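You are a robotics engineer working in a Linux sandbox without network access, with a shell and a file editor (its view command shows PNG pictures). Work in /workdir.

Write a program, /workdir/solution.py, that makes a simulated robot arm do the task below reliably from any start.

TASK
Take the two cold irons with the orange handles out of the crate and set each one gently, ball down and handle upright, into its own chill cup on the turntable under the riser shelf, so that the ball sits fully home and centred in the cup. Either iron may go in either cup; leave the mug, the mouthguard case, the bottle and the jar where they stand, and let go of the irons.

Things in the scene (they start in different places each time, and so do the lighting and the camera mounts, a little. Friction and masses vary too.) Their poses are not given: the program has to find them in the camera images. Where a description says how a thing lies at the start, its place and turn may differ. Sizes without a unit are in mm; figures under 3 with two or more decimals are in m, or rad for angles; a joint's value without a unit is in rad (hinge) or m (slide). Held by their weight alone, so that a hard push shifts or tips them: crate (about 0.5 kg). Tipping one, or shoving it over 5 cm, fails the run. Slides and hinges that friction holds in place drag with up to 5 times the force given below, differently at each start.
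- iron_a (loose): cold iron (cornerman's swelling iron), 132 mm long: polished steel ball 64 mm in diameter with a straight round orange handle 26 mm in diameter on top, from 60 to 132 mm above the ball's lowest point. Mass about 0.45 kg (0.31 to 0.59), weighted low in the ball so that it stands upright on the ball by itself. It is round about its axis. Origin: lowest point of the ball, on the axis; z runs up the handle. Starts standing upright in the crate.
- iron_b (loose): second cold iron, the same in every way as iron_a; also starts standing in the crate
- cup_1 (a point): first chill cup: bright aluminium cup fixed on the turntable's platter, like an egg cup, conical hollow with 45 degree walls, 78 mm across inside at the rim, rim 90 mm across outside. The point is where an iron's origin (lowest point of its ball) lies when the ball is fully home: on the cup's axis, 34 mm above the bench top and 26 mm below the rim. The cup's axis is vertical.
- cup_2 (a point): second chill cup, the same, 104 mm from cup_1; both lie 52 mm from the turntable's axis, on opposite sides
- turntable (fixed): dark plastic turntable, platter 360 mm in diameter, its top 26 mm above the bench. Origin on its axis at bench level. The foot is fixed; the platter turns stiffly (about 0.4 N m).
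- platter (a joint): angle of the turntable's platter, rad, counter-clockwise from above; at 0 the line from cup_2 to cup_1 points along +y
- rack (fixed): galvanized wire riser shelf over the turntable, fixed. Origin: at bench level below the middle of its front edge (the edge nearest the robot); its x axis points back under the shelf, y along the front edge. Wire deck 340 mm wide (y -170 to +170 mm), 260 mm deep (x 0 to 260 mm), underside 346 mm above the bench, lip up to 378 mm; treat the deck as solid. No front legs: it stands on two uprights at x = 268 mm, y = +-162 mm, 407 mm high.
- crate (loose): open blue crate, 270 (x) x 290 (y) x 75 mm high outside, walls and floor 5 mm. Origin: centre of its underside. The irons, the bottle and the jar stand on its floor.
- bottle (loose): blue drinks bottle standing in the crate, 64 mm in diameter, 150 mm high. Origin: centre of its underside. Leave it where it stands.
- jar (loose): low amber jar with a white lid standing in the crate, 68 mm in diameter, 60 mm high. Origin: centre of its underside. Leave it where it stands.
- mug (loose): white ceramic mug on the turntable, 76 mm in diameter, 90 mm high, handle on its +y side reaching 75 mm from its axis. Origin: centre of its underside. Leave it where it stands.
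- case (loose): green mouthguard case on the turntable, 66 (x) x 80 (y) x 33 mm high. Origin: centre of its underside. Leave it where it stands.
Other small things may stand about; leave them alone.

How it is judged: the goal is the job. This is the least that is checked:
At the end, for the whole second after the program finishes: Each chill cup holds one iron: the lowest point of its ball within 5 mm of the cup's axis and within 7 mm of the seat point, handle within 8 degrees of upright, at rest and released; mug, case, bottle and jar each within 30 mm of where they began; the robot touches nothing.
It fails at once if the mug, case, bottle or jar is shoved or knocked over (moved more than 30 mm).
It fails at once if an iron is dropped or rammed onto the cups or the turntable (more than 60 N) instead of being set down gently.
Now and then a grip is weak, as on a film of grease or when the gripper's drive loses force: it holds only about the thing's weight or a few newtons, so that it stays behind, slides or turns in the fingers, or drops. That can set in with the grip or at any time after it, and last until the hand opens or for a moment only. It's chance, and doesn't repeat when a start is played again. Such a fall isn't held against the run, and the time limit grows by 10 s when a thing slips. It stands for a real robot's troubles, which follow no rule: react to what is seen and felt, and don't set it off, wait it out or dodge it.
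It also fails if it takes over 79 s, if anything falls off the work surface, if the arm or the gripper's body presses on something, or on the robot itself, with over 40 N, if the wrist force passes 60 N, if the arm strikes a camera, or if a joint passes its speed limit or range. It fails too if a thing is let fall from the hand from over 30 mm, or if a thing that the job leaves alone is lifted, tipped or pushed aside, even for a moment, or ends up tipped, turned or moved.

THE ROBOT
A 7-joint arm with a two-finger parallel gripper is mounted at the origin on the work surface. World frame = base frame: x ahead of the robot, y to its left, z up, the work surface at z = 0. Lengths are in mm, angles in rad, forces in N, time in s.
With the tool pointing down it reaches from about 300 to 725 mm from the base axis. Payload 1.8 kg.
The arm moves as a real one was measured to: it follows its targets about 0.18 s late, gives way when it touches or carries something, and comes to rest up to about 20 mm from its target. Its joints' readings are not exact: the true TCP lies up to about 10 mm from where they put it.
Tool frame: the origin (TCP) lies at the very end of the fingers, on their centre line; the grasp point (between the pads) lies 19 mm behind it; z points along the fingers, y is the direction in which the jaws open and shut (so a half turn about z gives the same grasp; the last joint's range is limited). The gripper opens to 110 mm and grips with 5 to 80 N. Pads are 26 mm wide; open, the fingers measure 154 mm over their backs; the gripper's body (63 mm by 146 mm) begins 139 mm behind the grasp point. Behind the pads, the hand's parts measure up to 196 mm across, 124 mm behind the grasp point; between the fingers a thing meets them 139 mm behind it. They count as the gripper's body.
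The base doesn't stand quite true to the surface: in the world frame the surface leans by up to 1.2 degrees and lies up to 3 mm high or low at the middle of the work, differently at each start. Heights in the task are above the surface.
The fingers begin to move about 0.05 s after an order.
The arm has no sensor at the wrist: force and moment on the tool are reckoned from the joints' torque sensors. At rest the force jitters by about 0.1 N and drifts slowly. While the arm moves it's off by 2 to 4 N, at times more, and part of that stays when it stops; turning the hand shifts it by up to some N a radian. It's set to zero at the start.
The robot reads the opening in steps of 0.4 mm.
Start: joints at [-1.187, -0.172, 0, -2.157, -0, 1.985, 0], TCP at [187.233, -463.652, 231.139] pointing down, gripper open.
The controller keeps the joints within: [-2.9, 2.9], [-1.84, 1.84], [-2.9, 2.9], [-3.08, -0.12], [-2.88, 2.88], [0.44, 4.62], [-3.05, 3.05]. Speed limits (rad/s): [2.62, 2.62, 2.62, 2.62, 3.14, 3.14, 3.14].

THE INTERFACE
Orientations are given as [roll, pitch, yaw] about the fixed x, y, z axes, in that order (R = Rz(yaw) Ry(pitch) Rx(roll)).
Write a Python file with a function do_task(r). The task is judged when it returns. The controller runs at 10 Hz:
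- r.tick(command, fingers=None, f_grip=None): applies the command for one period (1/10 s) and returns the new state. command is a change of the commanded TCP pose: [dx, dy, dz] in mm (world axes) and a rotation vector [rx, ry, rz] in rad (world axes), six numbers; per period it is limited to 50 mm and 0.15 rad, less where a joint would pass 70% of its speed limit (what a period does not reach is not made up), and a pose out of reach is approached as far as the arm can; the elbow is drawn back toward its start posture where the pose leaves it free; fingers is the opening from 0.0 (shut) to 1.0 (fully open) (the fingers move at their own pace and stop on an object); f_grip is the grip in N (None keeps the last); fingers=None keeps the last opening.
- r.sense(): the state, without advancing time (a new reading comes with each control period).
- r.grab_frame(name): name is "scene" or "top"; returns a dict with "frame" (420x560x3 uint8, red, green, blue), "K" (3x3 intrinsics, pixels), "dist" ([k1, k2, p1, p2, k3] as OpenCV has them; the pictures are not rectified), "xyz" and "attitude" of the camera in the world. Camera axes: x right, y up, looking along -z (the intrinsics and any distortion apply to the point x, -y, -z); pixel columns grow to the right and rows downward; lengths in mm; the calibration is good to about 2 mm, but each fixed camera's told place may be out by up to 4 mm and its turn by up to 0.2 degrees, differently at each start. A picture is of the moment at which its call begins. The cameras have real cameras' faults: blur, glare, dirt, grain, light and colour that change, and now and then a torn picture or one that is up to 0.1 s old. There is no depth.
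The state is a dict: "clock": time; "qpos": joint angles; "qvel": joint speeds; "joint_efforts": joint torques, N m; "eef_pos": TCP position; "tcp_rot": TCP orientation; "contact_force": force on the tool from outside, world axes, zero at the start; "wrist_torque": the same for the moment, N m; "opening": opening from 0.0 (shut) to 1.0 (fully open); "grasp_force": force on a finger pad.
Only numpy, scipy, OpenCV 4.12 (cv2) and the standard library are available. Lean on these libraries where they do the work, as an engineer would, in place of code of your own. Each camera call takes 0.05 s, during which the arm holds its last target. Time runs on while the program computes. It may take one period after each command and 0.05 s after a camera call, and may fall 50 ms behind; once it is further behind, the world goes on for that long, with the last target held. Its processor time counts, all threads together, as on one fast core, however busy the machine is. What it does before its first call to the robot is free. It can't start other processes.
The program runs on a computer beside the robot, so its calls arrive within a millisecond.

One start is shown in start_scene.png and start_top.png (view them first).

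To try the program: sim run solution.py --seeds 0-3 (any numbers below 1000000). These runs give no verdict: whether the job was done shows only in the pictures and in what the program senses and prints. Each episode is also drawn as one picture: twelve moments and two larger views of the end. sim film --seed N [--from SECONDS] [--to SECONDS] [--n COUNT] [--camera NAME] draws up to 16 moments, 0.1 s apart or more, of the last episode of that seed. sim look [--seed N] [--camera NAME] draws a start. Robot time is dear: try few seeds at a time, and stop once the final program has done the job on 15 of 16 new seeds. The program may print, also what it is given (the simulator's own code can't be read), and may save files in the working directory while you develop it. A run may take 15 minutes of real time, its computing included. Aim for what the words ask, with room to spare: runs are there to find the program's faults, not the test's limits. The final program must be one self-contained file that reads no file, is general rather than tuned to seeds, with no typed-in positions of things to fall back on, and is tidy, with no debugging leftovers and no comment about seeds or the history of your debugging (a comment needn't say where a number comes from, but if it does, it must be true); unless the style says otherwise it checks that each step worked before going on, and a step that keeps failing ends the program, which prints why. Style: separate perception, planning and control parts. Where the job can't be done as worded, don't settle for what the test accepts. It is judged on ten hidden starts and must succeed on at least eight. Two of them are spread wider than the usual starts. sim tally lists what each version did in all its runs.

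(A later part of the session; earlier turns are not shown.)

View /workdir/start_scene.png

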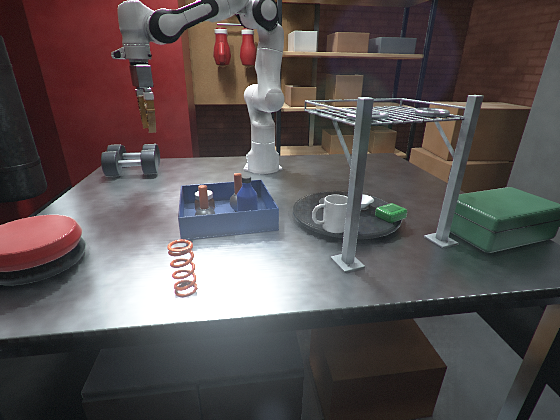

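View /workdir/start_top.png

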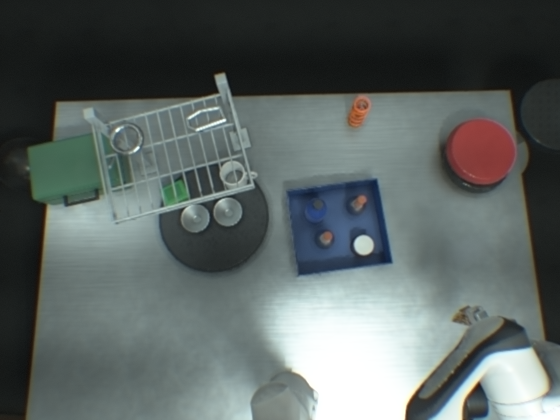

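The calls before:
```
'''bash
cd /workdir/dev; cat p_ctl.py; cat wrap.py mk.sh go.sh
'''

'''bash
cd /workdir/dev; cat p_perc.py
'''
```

```text
# --------------------------------------------------------------------- control

PERIOD = 0.1
BRAKING = 220.0          # mm/s^2
TIME_LIMIT, SLIP_ALLOWANCE = 79.0, 10.0
FULL_OPENING, NARROW_GAP = 110.0, 54.0
GRIP_FORCE, WEAK_GRIP = 80.0, 30.0
IRON_WEIGHT = 4.4
SEATING_PUSH = 9.5       # support from the cup, the iron's weight included
GOOD_LEAN, ALLOWED_LEAN = np.radians(5.5), np.radians(8)


class Mishap(Exception):
    """A step went wrong in a way that calls for a fresh look and another try."""


class Slip(Mishap):
    """The iron is not, or no longer, properly in the hand."""


class Bump(Mishap):
    """The hand or the iron met something on the way."""


class Arm:
    """Steers the grasp point along poses, working off the arm's steady errors as it goes."""

    def __init__(self, robot):
        self.robot = robot
        self.state = robot.sense()
        point, axes = self.measured()
        self.pose = np.array([*point, np.arctan2(axes[1, 0], axes[0, 0]), 0.0])
        self.recent = [self.pose] * 8
        self.jaws, self.holding = FULL_OPENING, False

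    def measured(self):
        axes = Rotation.from_euler("xyz", self.state["tcp_rot"]).as_matrix()
        return self.state["eef_pos"] - GRASP_TO_TCP * axes[:, 2], axes

    @property
    def point(self):
        return self.measured()[0]

    @property
    def posture(self):
        return np.asarray(self.state["qpos"], float)

    @property
    def force(self):
        return np.asarray(self.state["contact_force"], float)

    @property
    def opening(self):
        return self.state["opening"] * FULL_OPENING

    @property
    def grip_is_firm(self):
        return self.state["grasp_force"] > WEAK_GRIP

    @staticmethod
    def _twist(point, axes, pose):
        """The TCP command that takes the tool from a grasp point and axes to a pose."""
        goal = tool_axes(pose)
        return np.append(pose[:3] - point + GRASP_TO_TCP * (goal[:, 2] - axes[:, 2]),
                         Rotation.from_matrix(goal @ axes.T).as_rotvec())

    def error(self):
        """What is lacking to the pose that the lagging arm should have reached by now."""
        return self._twist(*self.measured(), (self.recent[-2] + self.recent[-3]) / 2)

    def step(self, pose, gain=0.0):
        command = self._twist(self.pose[:3], tool_axes(self.pose), pose) + gain * self.error()
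        self.state = self.robot.tick(command, fingers=self.jaws / FULL_OPENING, f_grip=GRIP_FORCE)
        self.pose = pose
        self.recent = self.recent[1:] + [pose]
        if self.holding and self.opening < HANDLE_R:
            self.holding = False
            raise Slip("the iron left the fingers")

    def adopt_position(self):
        """Takes the place where the hand now is as the intended one."""
        self.pose = np.append(self.point, self.pose[3:])
        self.recent = [self.pose] * len(self.recent)

    def mean_force(self, ticks):
        readings = []
        for _ in range(ticks):
            self.step(self.pose)
            readings.append(self.force)
        return np.mean(readings, 0)

    def settle(self, ticks, tolerance=2.0):
        for tick in range(ticks):
            self.step(self.pose, 0.22)
            error = self.error()
            if tick >= 2 and np.linalg.norm(error[:3]) < tolerance and np.linalg.norm(error[3:]) < 0.015:
                break

    def travel(self, waypoints, speed, obstacles=None, force_limit=20.0):
        """Follows the waypoints with rounded corners, slower near obstacles and where joints would have to hurry."""
        waypoints = np.array([self.pose, *waypoints])
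        counts = np.maximum(leg_lengths(waypoints) / 4, 1).astype(int)
        poses = np.vstack([self.pose, trace(waypoints[None], counts)[0]])
        pad = min(12, len(poses) - 1)
        padded = np.pad(poses, ((pad, pad), (0, 0)), "reflect", reflect_type="odd")
        poses = ndimage.uniform_filter1d(padded, pad // 2 * 2 + 1, axis=0)[pad:-pad]
        marks = np.append(0, np.cumsum(leg_lengths(poses) + 1e-6))
        limits = np.full(len(poses), float(speed))
        if obstacles:
            limits = np.minimum(limits, safe_speeds(obstacles, poses, self.holding))
        limits[-1] = 20
        braking = np.sqrt(np.minimum.accumulate((limits ** 2 + 2 * BRAKING * marks)[::-1])[::-1] - 2 * BRAKING * marks)

        def pose_at(mark):
            return np.array([np.interp(mark, marks, column) for column in poses.T])

        done, pace, resting_force = 0.0, 0.0, self.force
        while done < marks[-1]:
            pace = min(pace + 45, np.interp(done, marks, braking))
            twist = self._twist(self.pose[:3], tool_axes(self.pose), pose_at(done + pace * PERIOD))
            rates = np.linalg.pinv(jacobian(self.posture[None])[0][0]) @ (twist / [1e3, 1e3, 1e3, 1, 1, 1]) / PERIOD
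            pace /= max(1.0, np.abs(rates).max() / 1.1)
            done += max(pace, 20) * PERIOD
            self.step(pose_at(done), 0.12)
            if distance(self.force, resting_force) > force_limit:
                for pose in self.recent[-2::-1]:
                    self.step(pose)
                raise Bump("the hand ran into something")

    def set_jaws(self, gap):
        """Opens at once, but closes in steps so as not to knock the handle."""
        self.holding = False
        while gap < self.jaws and self.jaws > 2 * HANDLE_R:
            self.jaws = max(self.jaws - 10, gap)
            self.step(self.pose)
        self.jaws = gap
        for tick in range(20):
            before = self.opening
            self.step(self.pose)
            if tick >= 1 and abs(self.opening - before) < 0.5:
                break

    def look(self, frames=3):
        views = [View(name, [self.robot.grab_frame(name) for _ in range(frames)]) for name in ("top", "scene")]
        self.state = self.robot.sense()
        return views


class Setdown:
    """Sets the held iron down by feel. Forces are reckoned from the reading with the iron hanging free."""

    def __init__(self, arm):
        self.arm = arm
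        self.hanging = arm.mean_force(3)
        self.height = arm.point[2]
        self.anchor = None     # where the hand was when the ball touched, and later when it came to rest

    def _yield(self, push, nudge=(0.0, 0.0), anchored=True):
        """One period of moving toward an upward support of push and no sideways force."""
        arm = self.arm
        felt, here = arm.force - self.hanging, arm.point
        sunk, self.height = self.height - here[2], here[2]
        rise = np.clip(0.45 * (felt[2] - push), -2.5, 2.5)
        if self.anchor is None and felt[2] > 2.5:
            self.anchor = here
        sideways, free = np.zeros(2), self.anchor is None
        if not free:
            # Pressing down makes the soft arm reach out, so it is drawn in by a share of the press.
            sideways = np.clip(0.35 * felt[:2], -1.5, 1.5) + 0.5 * (rise + sunk) * here[:2] / np.linalg.norm(here[:2])
        if not free and anchored:
            # On the cup's wall the ball goes sideways only as it sinks; any more is the handle turning.
            moved = here - self.anchor
            way = np.linalg.norm(moved[:2]) + 1e-6
            sideways -= np.clip(0.5 * (way - 1.5 + 1.4 * min(moved[2], 0)), 0, 2) * moved[:2] / way
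        arm.step(shifted(arm.pose, np.append(sideways + nudge, rise)), 0.12 * np.array([free, free, 0, 1, 1, 1]))
        return felt

    def lower(self, height):
        """Lowers the iron until it is borne and sinks no further, which is expected with the hand at height.

        Returns False if the hand sinks on well past that, so that the handle must be sliding in the fingers.
        """
        heights = []
        for _ in range(70):
            borne = self._yield(SEATING_PUSH)[2]
            heights.append(self.arm.point[2])
            if borne > SEATING_PUSH - 2.5 and len(heights) > 3 and heights[-4] - heights[-1] < 0.5:
                self.anchor = self.arm.point
                return True
            if heights[-1] < height - (18 if borne > 3 else 35):
                break
        if borne < 2:
            raise Failure("nothing bears the iron where it should stand")
        return False

    def stir(self):
        """Leans on the ball all round, so that it slides off any wall it rests on. Returns how far it sank."""
        height = self.arm.point[2]
        loop = 5.0 * heading(np.linspace(0, 2 * np.pi, 13)) * np.array([0, 0.7, *[1] * 9, 0.7, 0])[:, None]
        for nudge in np.diff(loop, axis=0):
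            self._yield(SEATING_PUSH, nudge)
        return height - self.arm.point[2]

    def release(self, gap):
        """Takes the strain out of the arm, so that it does not spring, and opens the hand."""
        for tick in range(12):
            felt = self._yield(IRON_WEIGHT, anchored=False)
            if tick >= 3 and distance(felt, IRON_WEIGHT * UP) < 1.3:
                break
        self.arm.set_jaws(gap)
        self.arm.adopt_position()


class Job:
    """Moves irons until a look from the side of the bench finds both upright in the cups."""

    ROUNDS = 5
    MOVE_TIME, INSPECT_TIME = 16.0, 6.5

    def __init__(self, robot):
        self.arm = Arm(robot)
        self.deadline = TIME_LIMIT
        self.scene, self.irons = None, []

    def run(self):
        self.scene, self.irons = self.first_look()
        for _ in range(self.ROUNDS):
            try:
                while not all(self.is_home(iron) for iron in self.irons):
                    self.move_next()
            except Mishap as mishap:
                print(f"{self.arm.state['clock']:.1f} s: {mishap}; looking again")
                self.deadline += SLIP_ALLOWANCE * isinstance(mishap, Slip)
                if self.arm.holding:
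                    raise Failure(f"{mishap} while carrying an iron")
            if self.time_left() < self.INSPECT_TIME:
                raise Failure("there is no time left to check the irons")
            self.inspect()
            if all(self.is_home(iron) for iron in self.irons):
                leans = " and ".join(f"{np.degrees(iron.lean):.1f}" for iron in self.irons)
                print(f"both irons stand in the cups, seen to lean {leans} degrees")
                return
        raise Failure(f"the irons are still not both home after {self.ROUNDS} rounds")

    def first_look(self):
        for _ in range(2):
            try:
                return survey(*self.arm.look(5))
            except Failure as failure:
                print(f"{failure}; looking again")
        return survey(*self.arm.look(9))

    def time_left(self):
        return self.deadline - self.arm.state["clock"]

    def is_home(self, iron):
        """A slight lean is worth correcting only while there is ample time."""
        roomy = self.time_left() > self.MOVE_TIME + self.INSPECT_TIME + 3
        return iron.in_cup and iron.lean < (GOOD_LEAN if roomy else ALLOWED_LEAN)

    def obstacles(self):
        return Obstacles(self.scene, self.irons)

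    def sights(self):
        return [Sight(view, self.scene.rack) for view in self.arm.look()]

    def move_next(self):
        arm, scene = self.arm, self.scene
        if self.time_left() < self.MOVE_TIME - 2:
            raise Failure("there is no time left to move an iron")
        leaning = [iron for iron in self.irons if iron.in_cup and not self.is_home(iron)]
        movers = leaning[:1] or [iron for iron in self.irons if not iron.in_cup]
        others = [iron for iron in self.irons if iron not in movers]
        cups = [movers[0].point[:2]] if leaning else [
            cup for cup in scene.cups if all(distance(cup, iron.point[:2]) > CUP_R for iron in others)]
        move = plan_move(scene, movers, others, first_cup(scene, cups), arm.posture, arm.pose)
        if move.cost > HOPELESS_COST:
            raise Failure("there is no clear way to bring an iron to its cup")
        self.pick(move)
        if np.abs(arm.posture - move.lift_posture).max() > 0.35:
            move.carry = plan_route(self.obstacles(), arm.posture, arm.pose, move.carry.waypoints[-1], loaded=True)
        self.seat(move, self.carry(move))
        self.irons.append(Iron(at_height(move.cup, CUP_SEAT_Z), in_cup=True))

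    def pick(self, move):
        """Grips the handle and lifts the iron; a leaning one comes upright on the way."""
        arm, pick = self.arm, move.pick
        arm.jaws = JAW_GAP
        arm.travel(move.fetch.waypoints[1:], 330, self.obstacles())
        arm.settle(4, 4.0)
        try:
            arm.travel([pick.around], 110, force_limit=9)
            if move.iron.in_cup:
                arm.travel([pick.square], 40, force_limit=9)
        except Bump:
            arm.travel([pick.clear], 110)
            raise
        arm.settle(9)
        for _ in range(3):
            arm.set_jaws(0)
            gripped = HANDLE_R < arm.opening < 2 * HANDLE_R + 5
            if not gripped or arm.grip_is_firm:
                break
            arm.set_jaws(JAW_GAP)
        else:
            gripped = False
        if not gripped:
            arm.set_jaws(JAW_GAP)
            arm.travel([pick.clear], 110)
            raise Mishap("the fingers got no firm hold of the handle")
        arm.holding = True
        self.irons.remove(move.iron)
        arm.travel([pick.risen], 140)
        arm.settle(3)
        sag = -self.held_offset()[2]
        if sag > 17 or not arm.grip_is_firm:
            self.put_back(pick, max(sag, 0))
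            raise Slip("the grip gave way, so the iron was put back")

    def put_back(self, pick, sag):
        arm = self.arm
        arm.travel([shifted(pick.pose, (sag + 15) * UP)], 110)
        setdown = Setdown(arm)
        setdown.lower(pick.pose[2] + sag)
        setdown.release(JAW_GAP)
        arm.travel([pick.clear], 110)

    def held_offset(self):
        """Where the held iron is seen, less where the joint readings put it, taken with some caution."""
        sights = self.sights()
        offset = locate_held(sights, self.arm.point - GRIP_HEIGHT * UP)
        return np.clip(offset * [0.8, 0.8, 1], [-12, -12, -45], [12, 12, 4])

    def carry(self, move):
        """Brings the iron above its cup, checking on the way how it hangs. Returns that offset."""
        arm = self.arm
        outside, inside = split_route(move.carry.waypoints, 105)
        arm.travel(outside, 250, self.obstacles())
        for _ in range(3):
            arm.settle(3)
            offset = self.held_offset()
            try:
                arm.travel(shifted(inside, -offset), 110, force_limit=7)
                return offset
            except Bump:
                arm.travel(outside[-1:], 110)
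        raise Failure("the way to the cup is blocked")

    def seat(self, move, offset):
        """Sets the ball into the cup by feel, lets go and draws the fingers back."""
        arm = self.arm
        away = move.cup - self.scene.mug
        mug_near = np.linalg.norm(away) < 105
        home = shifted(move.place.pose, -offset)
        arm.travel([shifted(home, at_height(3.0 * mug_near * away / np.linalg.norm(away), 24.0))], 60)
        arm.settle(5)
        setdown = Setdown(arm)
        if setdown.lower(home[2]):
            for _ in range(3):
                if not arm.grip_is_firm or setdown.stir() < 1.2 or arm.point[2] < home[2] - 18:
                    break
        setdown.release(NARROW_GAP if mug_near else JAW_GAP)
        arm.travel([shifted(arm.pose, move.place.clear[:3] - move.place.pose[:3])], 110)

    def inspect(self):
        """Parks the arm and finds both irons, once they have stopped rocking."""
        arm = self.arm
        below_hand = [Iron(at_height(arm.point[:2], PLATTER_Z))] * (len(self.irons) < 2)
        route = plan_parking(self.scene, self.irons + below_hand, arm.posture, arm.pose)
        arm.travel(route.waypoints[1:], 360, self.obstacles())
        arm.jaws = JAW_GAP
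        before = []
        for _ in range(12):
            arm.step(arm.pose)
            self.irons = take_stock(self.scene, self.sights())
            tips = [iron.point + IRON_H * iron.axis for iron in self.irons]
            if len(tips) == 2 and (all(self.is_home(iron) for iron in self.irons)
                                   or before and all(distance(before, tip).min() < 3 for tip in tips)):
                return
            before = tips
        if len(self.irons) < 2:
            raise Failure("an iron is nowhere to be seen within reach")


def do_task(r):
    try:
        Job(r).run()
    except (Failure, Mishap) as failure:
        print(f"giving up: {failure}")


import pickle, sys
_do=do_task
LOG=[];FR=[];MV=[];J=[];CNT={}
def _tag():
    f=sys._getframe();n=[]
    while f:
        if f.f_code.co_name in('pick','carry','seat','inspect','put_back','first_look','stir','release','lower','held_offset','set_jaws','settle'): n.append(f.f_code.co_name[:7])
        f=f.f_back
    return str(len(MV))+'.'.join(n[::-1])
_pm=plan_move
def plan_move(*a):
    m=_pm(*a);MV.append(m);print('%.1f move T%.0f sw %.0f %.0f cost %.1f (%.1f %.1f %.1f %.1f)'%(J[0].arm.state['clock'],*np.degrees([m.pick.pose[4],m.pick.swing,m.place.swing]),m.cost,m.pick.cost,m.place.cost,m.fetch.cost,m.carry.cost),np.round(m.iron.point),np.round(m.cup));return m
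_ho=Job.held_offset
def ho(s):
    o=_ho(s);print('   offset',np.round(o,1));return o
ho.__code__=ho.__code__;Job.held_offset=ho
_st=Setdown.stir
def st(s):
    o=_st(s);print('   stir %.1f at'%o,np.round(s.arm.point-MV[-1].place.pose[:3],1));return o
Setdown.stir=st
_ts=take_stock
def take_stock(*a):
    o=_ts(*a);print('   %.1f stock'%J[0].arm.state['clock'],[(np.round(i.point).tolist(),np.round(np.degrees(i.axis[:2]),1).tolist(),round(float(i.evidence),2),i.in_cup) for i in o]);return o
_in=Job.__init__
def ini(s,r): J.append(s);_in(s,r)
Job.__init__=ini
def do_task(r):
    class W:
        def tick(s,c,**k):
            st=r.tick(c,**k);LOG.append((_tag(),np.array(c),J[0].arm.pose.copy(),st));return st
        def sense(s): return r.sense()
        def grab_frame(s,n):
            f=r.grab_frame(n);FR.append((_tag(),n,f,r.sense()));return f
    try: _do(W())
    finally:
        t='L_%d_%d'%tuple(abs(FR[0][2]['xyz'][:2]*10))
        pickle.dump((LOG,FR,[(m.iron.point,m.cup,m.pick.pose,m.place.pose) for m in MV],J[0].scene.__dict__),open('/workdir/dev/'+t+'.pkl','wb'));print('TAG',t)
cd /workdir/dev; cat p_head.py p_perc.py p_plan.py p_ctl.py > ../solution.py; cat ../solution.py wrap.py $1 > exp.py
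#!/bin/bash
cd /workdir/dev; sim run $1 --seeds $2 > log; cat log; python3 - <<'P'
import re,os
t=open('/workdir/dev/log').read()
for blk in re.split(r'(?m)^(?=seed \d+:)',t):
    m=re.match(r'seed (\d+):.*?TAG (\S+)',blk,re.S)
    if m: os.rename(f'/workdir/dev/{m[2]}.pkl',f'/workdir/dev/log{m[1]}.pkl')
P
```

```text
# ------------------------------------------------------------------ perception

@dataclass
class Optics:
    """How a camera shows colour, as measured in its pictures."""
    blur: float            # pixels
    fringe: float          # share by which red is drawn too large and blue too small
    end_gain: float        # how much stronger a handle's end face shows than its side
    end_trust: float       # how firmly a fit holds to end_gain
    faces_red_wall: bool


OPTICS = {"top": Optics(1.7, 0.0018, 0.4, 30.0, False), "scene": Optics(0.8, 0.0, 0.0, 2.0, True)}


class View:
    """One camera's picture (the median of a few frames) with its geometry."""

    def __init__(self, name, frames):
        first = frames[0]
        self.optics = OPTICS[name]
        self.K, self.dist = np.asarray(first["K"], float), np.asarray(first["dist"], float)
        self.origin = np.asarray(first["xyz"], float)
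        self.axes = Rotation.from_euler("xyz", first["attitude"]).as_matrix() * [1, -1, -1]
        stack = [f["frame"] for f in frames]
        for end in range(len(stack) - 1, 0, -1):
            for i in range(end):
                pair = stack[i], stack[i + 1]
                stack[i], stack[i + 1] = cv2.min(*pair), cv2.max(*pair)
        image = stack[len(stack) // 2].astype(np.float32)
        for channel, scale in ((0, 1 - self.optics.fringe), (2, 1 + self.optics.fringe)):
            zoom = cv2.getRotationMatrix2D(tuple(self.K[:2, 2]), 0, scale)
            image[..., channel] = cv2.warpAffine(image[..., channel], zoom, image.shape[1::-1],
                                                 borderMode=cv2.BORDER_REPLICATE)
        self.image = image * self._white_balance(image)

    def _white_balance(self, image):
        """Gains that make the bench in front of the robot grey."""
        grid = np.mgrid[200:850:25, -450:450:25].reshape(2, -1).T
        colours = sample(image, self.project(at_height(grid, 0.0)))
        colours = colours[(colours.max(1) < 235) & (colours.min(1) > 30)]
        if len(colours) < 20:
            return np.ones(3, np.float32)
        return np.median(colours[:, 1:2] / colours, 0).astype(np.float32)

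    def project(self, points):
        local = (np.asarray(points, float) - self.origin) @ self.axes
        x, y = local[..., 0] / local[..., 2], local[..., 1] / local[..., 2]
        k1, k2, p1, p2, k3 = self.dist
        r2 = x * x + y * y
        gain = 1 + r2 * (k1 + r2 * (k2 + r2 * k3))
        u = x * gain + 2 * p1 * x * y + p2 * (r2 + 2 * x * x)
        v = y * gain + 2 * p2 * x * y + p1 * (r2 + 2 * y * y)
        return np.stack([self.K[0, 0] * u + self.K[0, 2], self.K[1, 1] * v + self.K[1, 2]], -1)

    def on_plane(self, pixel, z):
        """Where the ray through a pixel meets the level plane at height z."""
        flat = cv2.undistortPoints(np.array([[pixel]], float), self.K, self.dist).ravel()
        ray = self.axes @ np.append(flat, 1.0)
        return (self.origin + ray * (z - self.origin[2]) / ray[2])[:2]

    def log_grey(self):
        return np.log(self.image[..., 1] + 12)

    def blueness(self):
        red, _, blue = cv2.split(cv2.GaussianBlur(self.image, (0, 0), 0.8))
        return (blue - red) / (blue + red + 12)

    def orangeness(self):
        """High on the handles; low on white, on the yellow fingers and on the red wall."""
        red, green, blue = cv2.split(self.image)
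        warm = np.minimum(red - blue, 2.2 * (red - green) - 1.4 * np.maximum(green - blue, 0))
        if self.optics.faces_red_wall:
            warm = np.minimum(warm, 6 * (green - blue) - 0.3 * (red - blue) + 20)
        return np.clip(warm - 0.1 * blue, 0, None)


def sample(image, pixels):
    """Bilinear samples of an image at (..., 2) column-row positions."""
    shape = pixels.shape[:-1]
    grid = pixels.astype(np.float32).reshape(shape[0], -1, 2)
    values = cv2.remap(image, grid, None, cv2.INTER_LINEAR, borderMode=cv2.BORDER_REPLICATE)
    return values.reshape(shape + image.shape[2:])


class PlanView:
    """A picture redrawn on a level square of the world: axis 0 is x, axis 1 is y."""

    def __init__(self, view, image, centre, half, z, step, yaw=0.0):
        ticks = np.arange(-half, half + step / 2, step)
        local = np.stack(np.meshgrid(ticks, ticks, indexing="ij"), -1)
        self.step = step
        self.xy = local @ turn2d(yaw).T + centre
        self.image = sample(image, view.project(at_height(self.xy, z)))

    def peak(self, score):
        index = np.unravel_index(np.argmax(score), score.shape)
        return self.xy[index], float(score[index])

    def read(self, score, xy):
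        """A score map's values at world points (for a view that is not turned)."""
        return sample(score, ((xy - self.xy[0, 0]) / self.step)[..., ::-1])

    def ring_score(self, radius, softness):
        """Mean outward edge direction round each point: +1 for a dark disc, -1 for a bright one."""
        gradient = np.gradient(cv2.GaussianBlur(self.image, (0, 0), 1.0), self.step)
        strength = np.hypot(*gradient) + softness
        n = int(radius / self.step) + 3
        offsets = np.mgrid[-n:n + 1, -n:n + 1] * self.step
        rho = np.hypot(*offsets) + 1e-6
        ring = np.exp(-0.5 * ((rho - radius) / (0.7 * self.step)) ** 2)
        return sum(cv2.filter2D(g / strength, -1, (ring * o / rho / ring.sum()).astype(np.float32))
                   for g, o in zip(gradient, offsets))

    def disc_mean(self, image, radius):
        n = int(radius / self.step)
        disc = cv2.getStructuringElement(cv2.MORPH_ELLIPSE, (2 * n + 1,) * 2).astype(np.float32)
        return cv2.filter2D(image, -1, disc / disc.sum())


def refine(score, start, steps):
    """The local maximum of score near start, and its value."""
    simplex = np.vstack([np.zeros(len(steps)), np.eye(len(steps))])
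    best = optimize.minimize(lambda u: -score(start + u * steps), simplex[0], method="Nelder-Mead",
                             options=dict(initial_simplex=simplex, xatol=0.05, fatol=1e-3, maxfev=150))
    return start + best.x * steps, -best.fun


def reach_area(view, image, z, step):
    """Plan view of the bench in front of the robot, as far as the arm reaches."""
    return PlanView(view, image, np.array([550.0, 0.0]), 650, z, step)


def find_turntable(top):
    """Turntable axis and the two cup axes: a dark disc with two bright discs about its middle."""
    grey = top.log_grey()
    area = reach_area(top, grey, PLATTER_Z, 5.0)
    platter = area.ring_score(PLATTER_R, 0.006)
    rough, _ = area.peak(platter)
    near = PlanView(top, grey, rough, 150, CUP_RIM_Z, 1.5)
    rims = -near.ring_score(CUP_R, 0.03)

    def cup_axes(pose):
        arm = CUP_ORBIT * heading(pose[..., 2])
        return np.stack([pose[..., :2] + arm, pose[..., :2] - arm], -2)

    poses = np.mgrid[-15:16:1.5, -15:16:1.5, 0:np.pi:0.03].reshape(3, -1).T + np.append(rough, 0)
    scores = near.read(rims, cup_axes(poses.reshape(21, -1, 3))).mean(-1).ravel()
    pose, score = refine(lambda p: near.read(rims, cup_axes(p)).mean(),
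                         poses[np.argmax(scores)], np.array([1.0, 1.0, 0.02]))
    if score < 0.2:
        raise Failure("the chill cups are not to be seen")
    return pose[:2], cup_axes(pose)


def find_rack(top, side, turntable):
    """Rack origin and yaw: the deck's grid of wires from above, then its uprights from the side."""
    grey = top.log_grey()
    step, half = 3.0, 360
    area = PlanView(top, grey, turntable, 1.42 * half, DECK_Z + 6, step)
    flat = cv2.GaussianBlur(area.image, (0, 0), 0.9)
    depth, width = round(DECK_DEPTH / step), round(2 * DECK_HALF_WIDTH / step)
    margin = 12
    along = np.zeros((depth + 2 * margin, width + 2 * margin), np.float32)
    across = along.copy()
    inside_x, inside_y = slice(margin, margin + depth), slice(margin, margin + width)
    for column in np.linspace(0, width, 12):
        along[inside_x, margin + round(column)] = 1
    for row in np.linspace(0, depth, 4):
        across[margin + round(row), inside_y] = 2
    templates = [cv2.GaussianBlur(t, (0, 0), 0.8) for t in (across, along)]
    templates = [t - t.mean() for t in templates]
    size, middle = int(2 * half / step) + 1, (flat.shape[0] - 1) / 2

    def match(yaw):
        to_area = turn2d(-yaw)
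        warp = np.column_stack([to_area, middle - to_area @ np.full(2, half / step)])
        turned = cv2.warpAffine(flat, warp, (size, size), flags=cv2.INTER_LINEAR | cv2.WARP_INVERSE_MAP)
        ridges = [-cv2.Sobel(turned, -1, *order, ksize=3) for order in ((0, 2), (2, 0))]
        ridges = [cv2.blur(ridge, run) for ridge, run in zip(ridges, ((7, 1), (1, 7)))]
        score = sum(cv2.matchTemplate(np.tanh(8 * np.maximum(ridge, 0)), template, cv2.TM_CCORR)
                    for ridge, template in zip(ridges, templates))
        index = np.array(np.unravel_index(np.argmax(score), score.shape))
        origin = (index + margin) * step - half + [0, DECK_HALF_WIDTH]
        return score.max(), yaw, turntable + turn2d(yaw) @ origin

    bearing = np.arctan2(turntable[1], turntable[0])
    _, yaw, _ = max(map(match, bearing + np.radians(np.arange(-60, 61, 2.5))), key=lambda m: m[0])
    _, yaw, origin = max(map(match, yaw + np.radians(np.arange(-1.5, 1.6, 0.5))), key=lambda m: m[0])

    edges = np.tanh(0.5 * cv2.Sobel(side.log_grey(), -1, 1, 0)) ** 2
    shifts = np.arange(-50, 51, 2.0)
    left = heading(yaw + np.pi / 2)
    support = np.zeros(len(shifts))
    for y in (-POST_Y, POST_Y):
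        post = origin + turn2d(yaw) @ [POST_X, y] + shifts[:, None] * left
        sight = np.arctan2(*(post[len(shifts) // 2] - side.origin[:2])[::-1])
        half_width = POST_HALF * np.abs(heading(sight - yaw)).sum()
        for sign in (-1, 1):
            edge = post + sign * half_width * heading(sight + np.pi / 2)
            points = at_height(np.repeat(edge[:, None], 40, 1), np.linspace(30, POST_H - 10, 40))
            support += ndimage.maximum_filter1d(sample(edges, side.project(points)).mean(1), 3)
    return origin + shifts[np.argmax(support)] * left, yaw


def find_crate(top):
    """Crate centre and yaw: the large blue patch's outline at rim height."""
    area = reach_area(top, top.blueness(), CRATE_H, 4.0)
    rough, blueness = area.peak(cv2.blur(np.clip(area.image, 0, 0.35), (60, 60)))
    if blueness < 0.08:
        raise Failure("the crate is not to be seen")
    near = PlanView(top, top.blueness(), rough, 280, CRATE_H, 2.0)
    blue = np.clip(near.image, 0, 0.3)
    run = np.linspace(-0.9, 0.9, 25)
    sides = [(np.column_stack([np.full(25, sign), run])[:, order], np.array([sign, 0])[order])
             for sign in (-1, 1) for order in ([0, 1], [1, 0])]
    rim = np.vstack([points * CRATE_HALF for points, _ in sides])
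    outward = np.vstack([np.tile(normal, (25, 1)) for _, normal in sides])

    def contrast(pose, gap):
        inner, outer = ((rim + d * outward) @ turn2d(pose[2]).T + pose[:2] for d in (-gap, gap))
        return float(np.mean(near.read(blue, inner) - near.read(blue, outer)))

    fits = []
    for yaw in np.arange(-3, 3) * np.pi / 6:
        pose = np.append(rough, yaw)
        for gap in (30, 12, 5):
            pose, score = refine(lambda p: contrast(p, gap), pose, gap * np.array([0.6, 0.6, 0.005]))
        fits.append((score, pose))
    pose = max(fits, key=lambda fit: fit[0])[1]
    return pose[:2], pose[2]


def in_frame(xy, pose):
    origin, yaw = pose
    return (xy - origin) @ turn2d(yaw)


def find_jar_and_bottle(top, side, crate, irons):
    """The jar by its white lid; the bottle by its black cap above a deep blue shoulder."""
    def free(plan, radius, taken):
        inside = np.all(np.abs(in_frame(plan.xy, crate)) < CRATE_HALF - radius, -1)
        return inside & np.all([distance(plan.xy, xy) > 62 for xy in taken], 0)

    lids = PlanView(top, top.log_grey(), crate[0], 200, CRATE_WALL + JAR_H, 2.0)
    jar, _ = lids.peak(np.where(free(lids, JAR_R, irons), lids.disc_mean(lids.image, JAR_R - 4), 0))

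    def layer(view, z):
        _, green, blue = cv2.split(view.image)
        return PlanView(view, (blue - green) / (blue + green + 12), crate[0], 200, CRATE_WALL + z, 2.0)

    caps, shoulders, flanks = layer(top, BOTTLE_H - 3), layer(top, 100), layer(side, 110)
    score = (caps.ring_score(14, 0.002) + 2 * shoulders.disc_mean(shoulders.image, 30)
             + 0.7 * flanks.disc_mean(flanks.image, 14))
    others = [at_height(jar, JAR_H), *(at_height(xy, z) for xy in irons for z in (50, 90, 130))]
    covered = [distance(caps.xy, top.on_plane(top.project(p), BOTTLE_H)) < 28 for p in others]
    allowed = free(caps, BOTTLE_R, [*irons, jar]) & ~np.any(covered, 0)
    bottle, _ = caps.peak(np.where(allowed, score, -9))
    return jar, bottle


def find_mug_and_case(top, side, turntable, cups):
    """The mug by its white rim and wall, the case by its green."""
    def free(plan, gap):
        return ((distance(plan.xy, turntable) < PLATTER_R - 25)
                & np.all([distance(plan.xy, cup) > gap for cup in cups], 0))

    red, green, blue = cv2.split(top.image)
    greens = PlanView(top, (2 * green - red - blue) / (green + 12), turntable, 220, PLATTER_Z + CASE_H, 2.0)
    case, _ = greens.peak(np.where(free(greens, 70), greens.disc_mean(greens.image, 34), -9))
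    rims = PlanView(top, top.log_grey(), turntable, 220, PLATTER_Z + MUG_H, 2.0)
    walls = PlanView(side, side.log_grey(), turntable, 220, PLATTER_Z + MUG_H / 2, 2.0)
    score = (rims.ring_score(MUG_R - 6, 0.02) - rims.ring_score(MUG_R + 1, 0.02)
             + 0.3 * rims.disc_mean(rims.image, MUG_R) + 0.3 * walls.disc_mean(walls.image, MUG_R))
    mug, _ = rims.peak(np.where(free(rims, CUP_R + MUG_R) & (distance(rims.xy, case) > 70), score, -9))
    return mug, case


class Sight:
    """The orange in one picture, and which of its pixels the rack's stout parts leave free."""

    def __init__(self, view, rack):
        self.view = view
        self.orange = np.sqrt(view.orangeness() + 8) - np.sqrt(np.float32(8))
        outline = np.array([(DECK_DEPTH, -1), (0, -1), (0, 1), (DECK_DEPTH, 1)]) * [1, DECK_HALF_WIDTH]
        bars = [(at_height(outline, z), 13) for z in (DECK_Z + 4, DECK_LIP_Z - 3)]
        bars += [(np.array([(POST_X, y, 0), (POST_X, y, POST_H)]), 38) for y in (-POST_Y, POST_Y)]
        free = np.ones(self.orange.shape, np.uint8)
        for corners, width in bars:
            points = np.linspace(corners[:-1], corners[1:], 6, axis=1).reshape(-1, 3)
            points[:, :2] = points[:, :2] @ turn2d(rack[1]).T + rack[0]
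            pixels = round(width * view.K[0, 0] / ((points.mean(0) - view.origin) @ view.axes[:, 2]))
            cv2.polylines(free, [np.int32(view.project(points) * 16)], False, 0, pixels, cv2.LINE_8, 4)
        self.free = free.astype(np.float32)


class HandleMatcher:
    """Compares a drawn handle with one picture, near where the ball's centre is expected."""

    RIM = HANDLE_R * at_height(heading(np.arange(16) * np.pi / 8), 0.0)
    SIZE, FINE = 45, 3

    def __init__(self, sight, ball):
        self.view = sight.view
        centre = np.round(self.view.project(ball + 65 * UP))
        self.corner = centre - self.SIZE // 2
        self.patch, self.free = (cv2.getRectSubPix(image, (self.SIZE,) * 2, tuple(centre)).ravel()
                                 for image in (sight.orange, sight.free))
        self.shown = (0.3 + 0.7 * self.free.reshape(self.SIZE, -1)) / 255
        self.energy = self.free @ (self.patch - np.median(self.patch)) ** 2 + 150

    def _draw(self, ball, axis, heights):
        points = np.vstack([ball + (h - BALL_R) * axis + self.RIM for h in heights])
        pixels = (self.view.project(points) - self.corner + 0.5) * self.FINE - 0.5
        canvas = np.zeros((self.SIZE * self.FINE,) * 2, np.uint8)
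        cv2.fillConvexPoly(canvas, cv2.convexHull(np.int32(pixels * 16)), 255, cv2.LINE_8, 4)
        small = cv2.resize(canvas, (self.SIZE,) * 2, interpolation=cv2.INTER_AREA)
        return cv2.GaussianBlur(small * self.shown, (0, 0), self.view.optics.blur)

    def fit(self, ball, axis=UP):
        """The share of the patch's orange that a handle explains, with its end face lit on its own."""
        optics = self.view.optics
        body, end = (self._draw(ball, axis, h).ravel() for h in ((HANDLE_FOOT, IRON_H), (IRON_H,)))
        parts = np.stack([body + optics.end_gain * end, end, np.ones_like(body)]) * self.free
        moments = parts @ self.patch
        levels = np.linalg.solve(parts @ parts.T + np.diag([0.5, optics.end_trust, 1e-3]), moments)
        explained = levels @ moments - moments[2] ** 2 / (self.free.sum() + 1e-3)
        return float(explained / self.energy * np.sign(levels[0] + 0.5 * levels[1]))

    def contrast(self, ball, axis=UP):
        """Orange inside the handle's outline less orange just outside it."""
        body = self._draw(ball, axis, (HANDLE_FOOT, IRON_H))
        weight = (body - 0.9 * cv2.GaussianBlur(body, (0, 0), 3.0)).ravel() * self.free
        return float(weight @ self.patch / max(weight @ body.ravel(), 6.0))


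@dataclass(eq=False)
class Iron:
    point: np.ndarray      # lowest point of the ball
    axis: np.ndarray = field(default_factory=UP.copy)   # up the handle
    evidence: float = 0.0  # how clearly it was seen
    in_cup: bool = False

    @property
    def lean(self):
        return np.arccos(self.axis[2])


def locate_iron(sights, point, spread):
    """An upright iron near the point; spread is how far off each coordinate may well be."""
    start = point + BALL_R * UP
    matchers = [HandleMatcher(sight, start) for sight in sights]
    ball, _ = refine(lambda b: sum(m.fit(b) for m in matchers) - 0.03 * np.sum(((b - start) / spread) ** 2),
                     start, np.array([4.0, 4.0, -5.0]))
    return Iron(ball - BALL_R * UP, UP, handle_evidence(*(m.contrast(ball) for m in matchers)))


def locate_held(sights, expected):
    """How far the iron in the hand is from where it is expected; it may have slid down the fingers."""
    firm, slid = (locate_iron(sights, expected - sag * UP, np.array([8, 8, spread]))
                  for sag, spread in ((0, 8), (24, 12)))
    iron = slid if slid.evidence > firm.evidence + 0.15 else firm
    return iron.point - expected if iron.evidence > 0.4 else np.zeros(3)


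def locate_in_cup(sights, cup):
    """An iron whose ball lies in the cup, with its lean.

    The cameras disagree about places by some mm, so the handle may shift in the
    side picture, where only its direction counts.
    """
    ball = at_height(cup, CUP_SEAT_Z + BALL_R)
    above, beside = (HandleMatcher(sight, ball) for sight in sights)

    def posed(p):
        axis = np.append(p[:2], 1) / np.hypot(np.hypot(*p[:2]), 1)
        return axis, ball + [0, p[2], p[3]] - 65 * (axis - UP)

    def score(p):
        axis, side_ball = posed(p)
        return (above.fit(ball, axis) + beside.fit(side_ball, axis)
                - 0.5 * p[:2] @ p[:2] - 0.01 * np.sum(((side_ball - ball) / 10) ** 2))

    leans = [np.zeros(2), *(0.22 * heading(np.arange(6) * np.pi / 3))]
    best = max((np.array([*lean, 65 * lean[1], 0]) for lean in leans), key=score)
    for _ in range(2):
        best, _ = refine(score, best, np.array([0.05, 0.05, 3, 3]))
    axis, side_ball = posed(best)
    return Iron(ball - BALL_R * UP, axis, handle_evidence(above.contrast(ball, axis), beside.contrast(side_ball, axis)),
                in_cup=True)


def handle_evidence(top_contrast, side_contrast):
    """About 2 where both cameras clearly show a handle, near 0 where neither does."""
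    above, beside = np.clip([top_contrast / 5.0, side_contrast / 5.2], 0, 1.2)
    return 1.3 * above + 0.4 * beside + 0.5 * min(above, beside)


def find_irons(sights, wanted):
    """Upright irons at the places (x, y) that wanted accepts, the most convincing first."""
    top, orange = sights[0].view, sights[0].orange
    blobs = cv2.GaussianBlur(orange, (0, 0), 2.0) - cv2.GaussianBlur(orange, (0, 0), 7.0)
    rows, columns = np.nonzero((blobs == cv2.dilate(blobs, np.ones((13, 13)))) & (blobs > 0.5))
    pixels = sorted(zip(columns, rows), key=lambda pixel: -blobs[pixel[::-1]])
    found = []
    for pixel in [p for p in pixels if wanted(top.on_plane(p, 110))][:6]:
        guesses = [at_height(top.on_plane(pixel, floor + 105), floor) for floor in (CRATE_WALL, PLATTER_Z)]
        guess = max(guesses, key=lambda g: HandleMatcher(sights[1], g + BALL_R * UP).fit(g + BALL_R * UP) - g[2] / 400)
        found.append(locate_iron(sights, guess, np.array([25, 25, 9])))
    irons = []
    for iron in sorted(found, key=lambda f: -f.evidence):
        if all(distance(iron.point[:2], other.point[:2]) > 50 for other in irons):
            irons.append(iron)
    return irons


def within_reach(xy):
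    return xy[0] > 150 and abs(xy[1]) < 520 and 280 < np.linalg.norm(xy) < 830


def in_crate(xy, crate):
    return np.all(np.abs(in_frame(xy, crate)) < CRATE_HALF + 10)


@dataclass
class Scene:
    """Where the things that stay put are; crate and rack are (origin, yaw)."""
    turntable: np.ndarray
    cups: np.ndarray
    rack: tuple
    crate: tuple
    bottle: np.ndarray
    jar: np.ndarray
    mug: np.ndarray
    case: np.ndarray


def survey(top, side):
    """The scene at the start, and the two irons in the crate."""
    turntable, cups = find_turntable(top)
    rack, crate = find_rack(top, side, turntable), find_crate(top)
    sights = Sight(top, rack), Sight(side, rack)
    irons = find_irons(sights, lambda xy: in_crate(xy, crate))[:2]
    if len(irons) < 2 or irons[1].evidence < 0.6:
        raise Failure("two irons are not to be seen in the crate")
    floor = np.mean([iron.point[2] for iron in irons])
    irons = [locate_iron(sights, at_height(iron.point[:2], floor), np.array([25, 25, 1.5])) for iron in irons]
    jar, bottle = find_jar_and_bottle(top, side, crate, [iron.point[:2] for iron in irons])
    mug, case = find_mug_and_case(top, side, turntable, cups)
    return Scene(turntable, cups, rack, crate, bottle, jar, mug, case), irons


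def take_stock(scene, sights):
    """The two irons wherever they are now; fewer if they cannot both be seen."""
    irons = [locate_in_cup(sights, cup) for cup in scene.cups]
    if min(iron.evidence for iron in irons) < 1.4:
        irons += [iron for iron in find_irons(sights, within_reach)
                  if distance(scene.cups, iron.point[:2]).min() > 45]
    return sorted((iron for iron in irons if iron.evidence > 0.6),
                  key=lambda iron: -iron.evidence - 0.3 * iron.in_cup)[:2]
```

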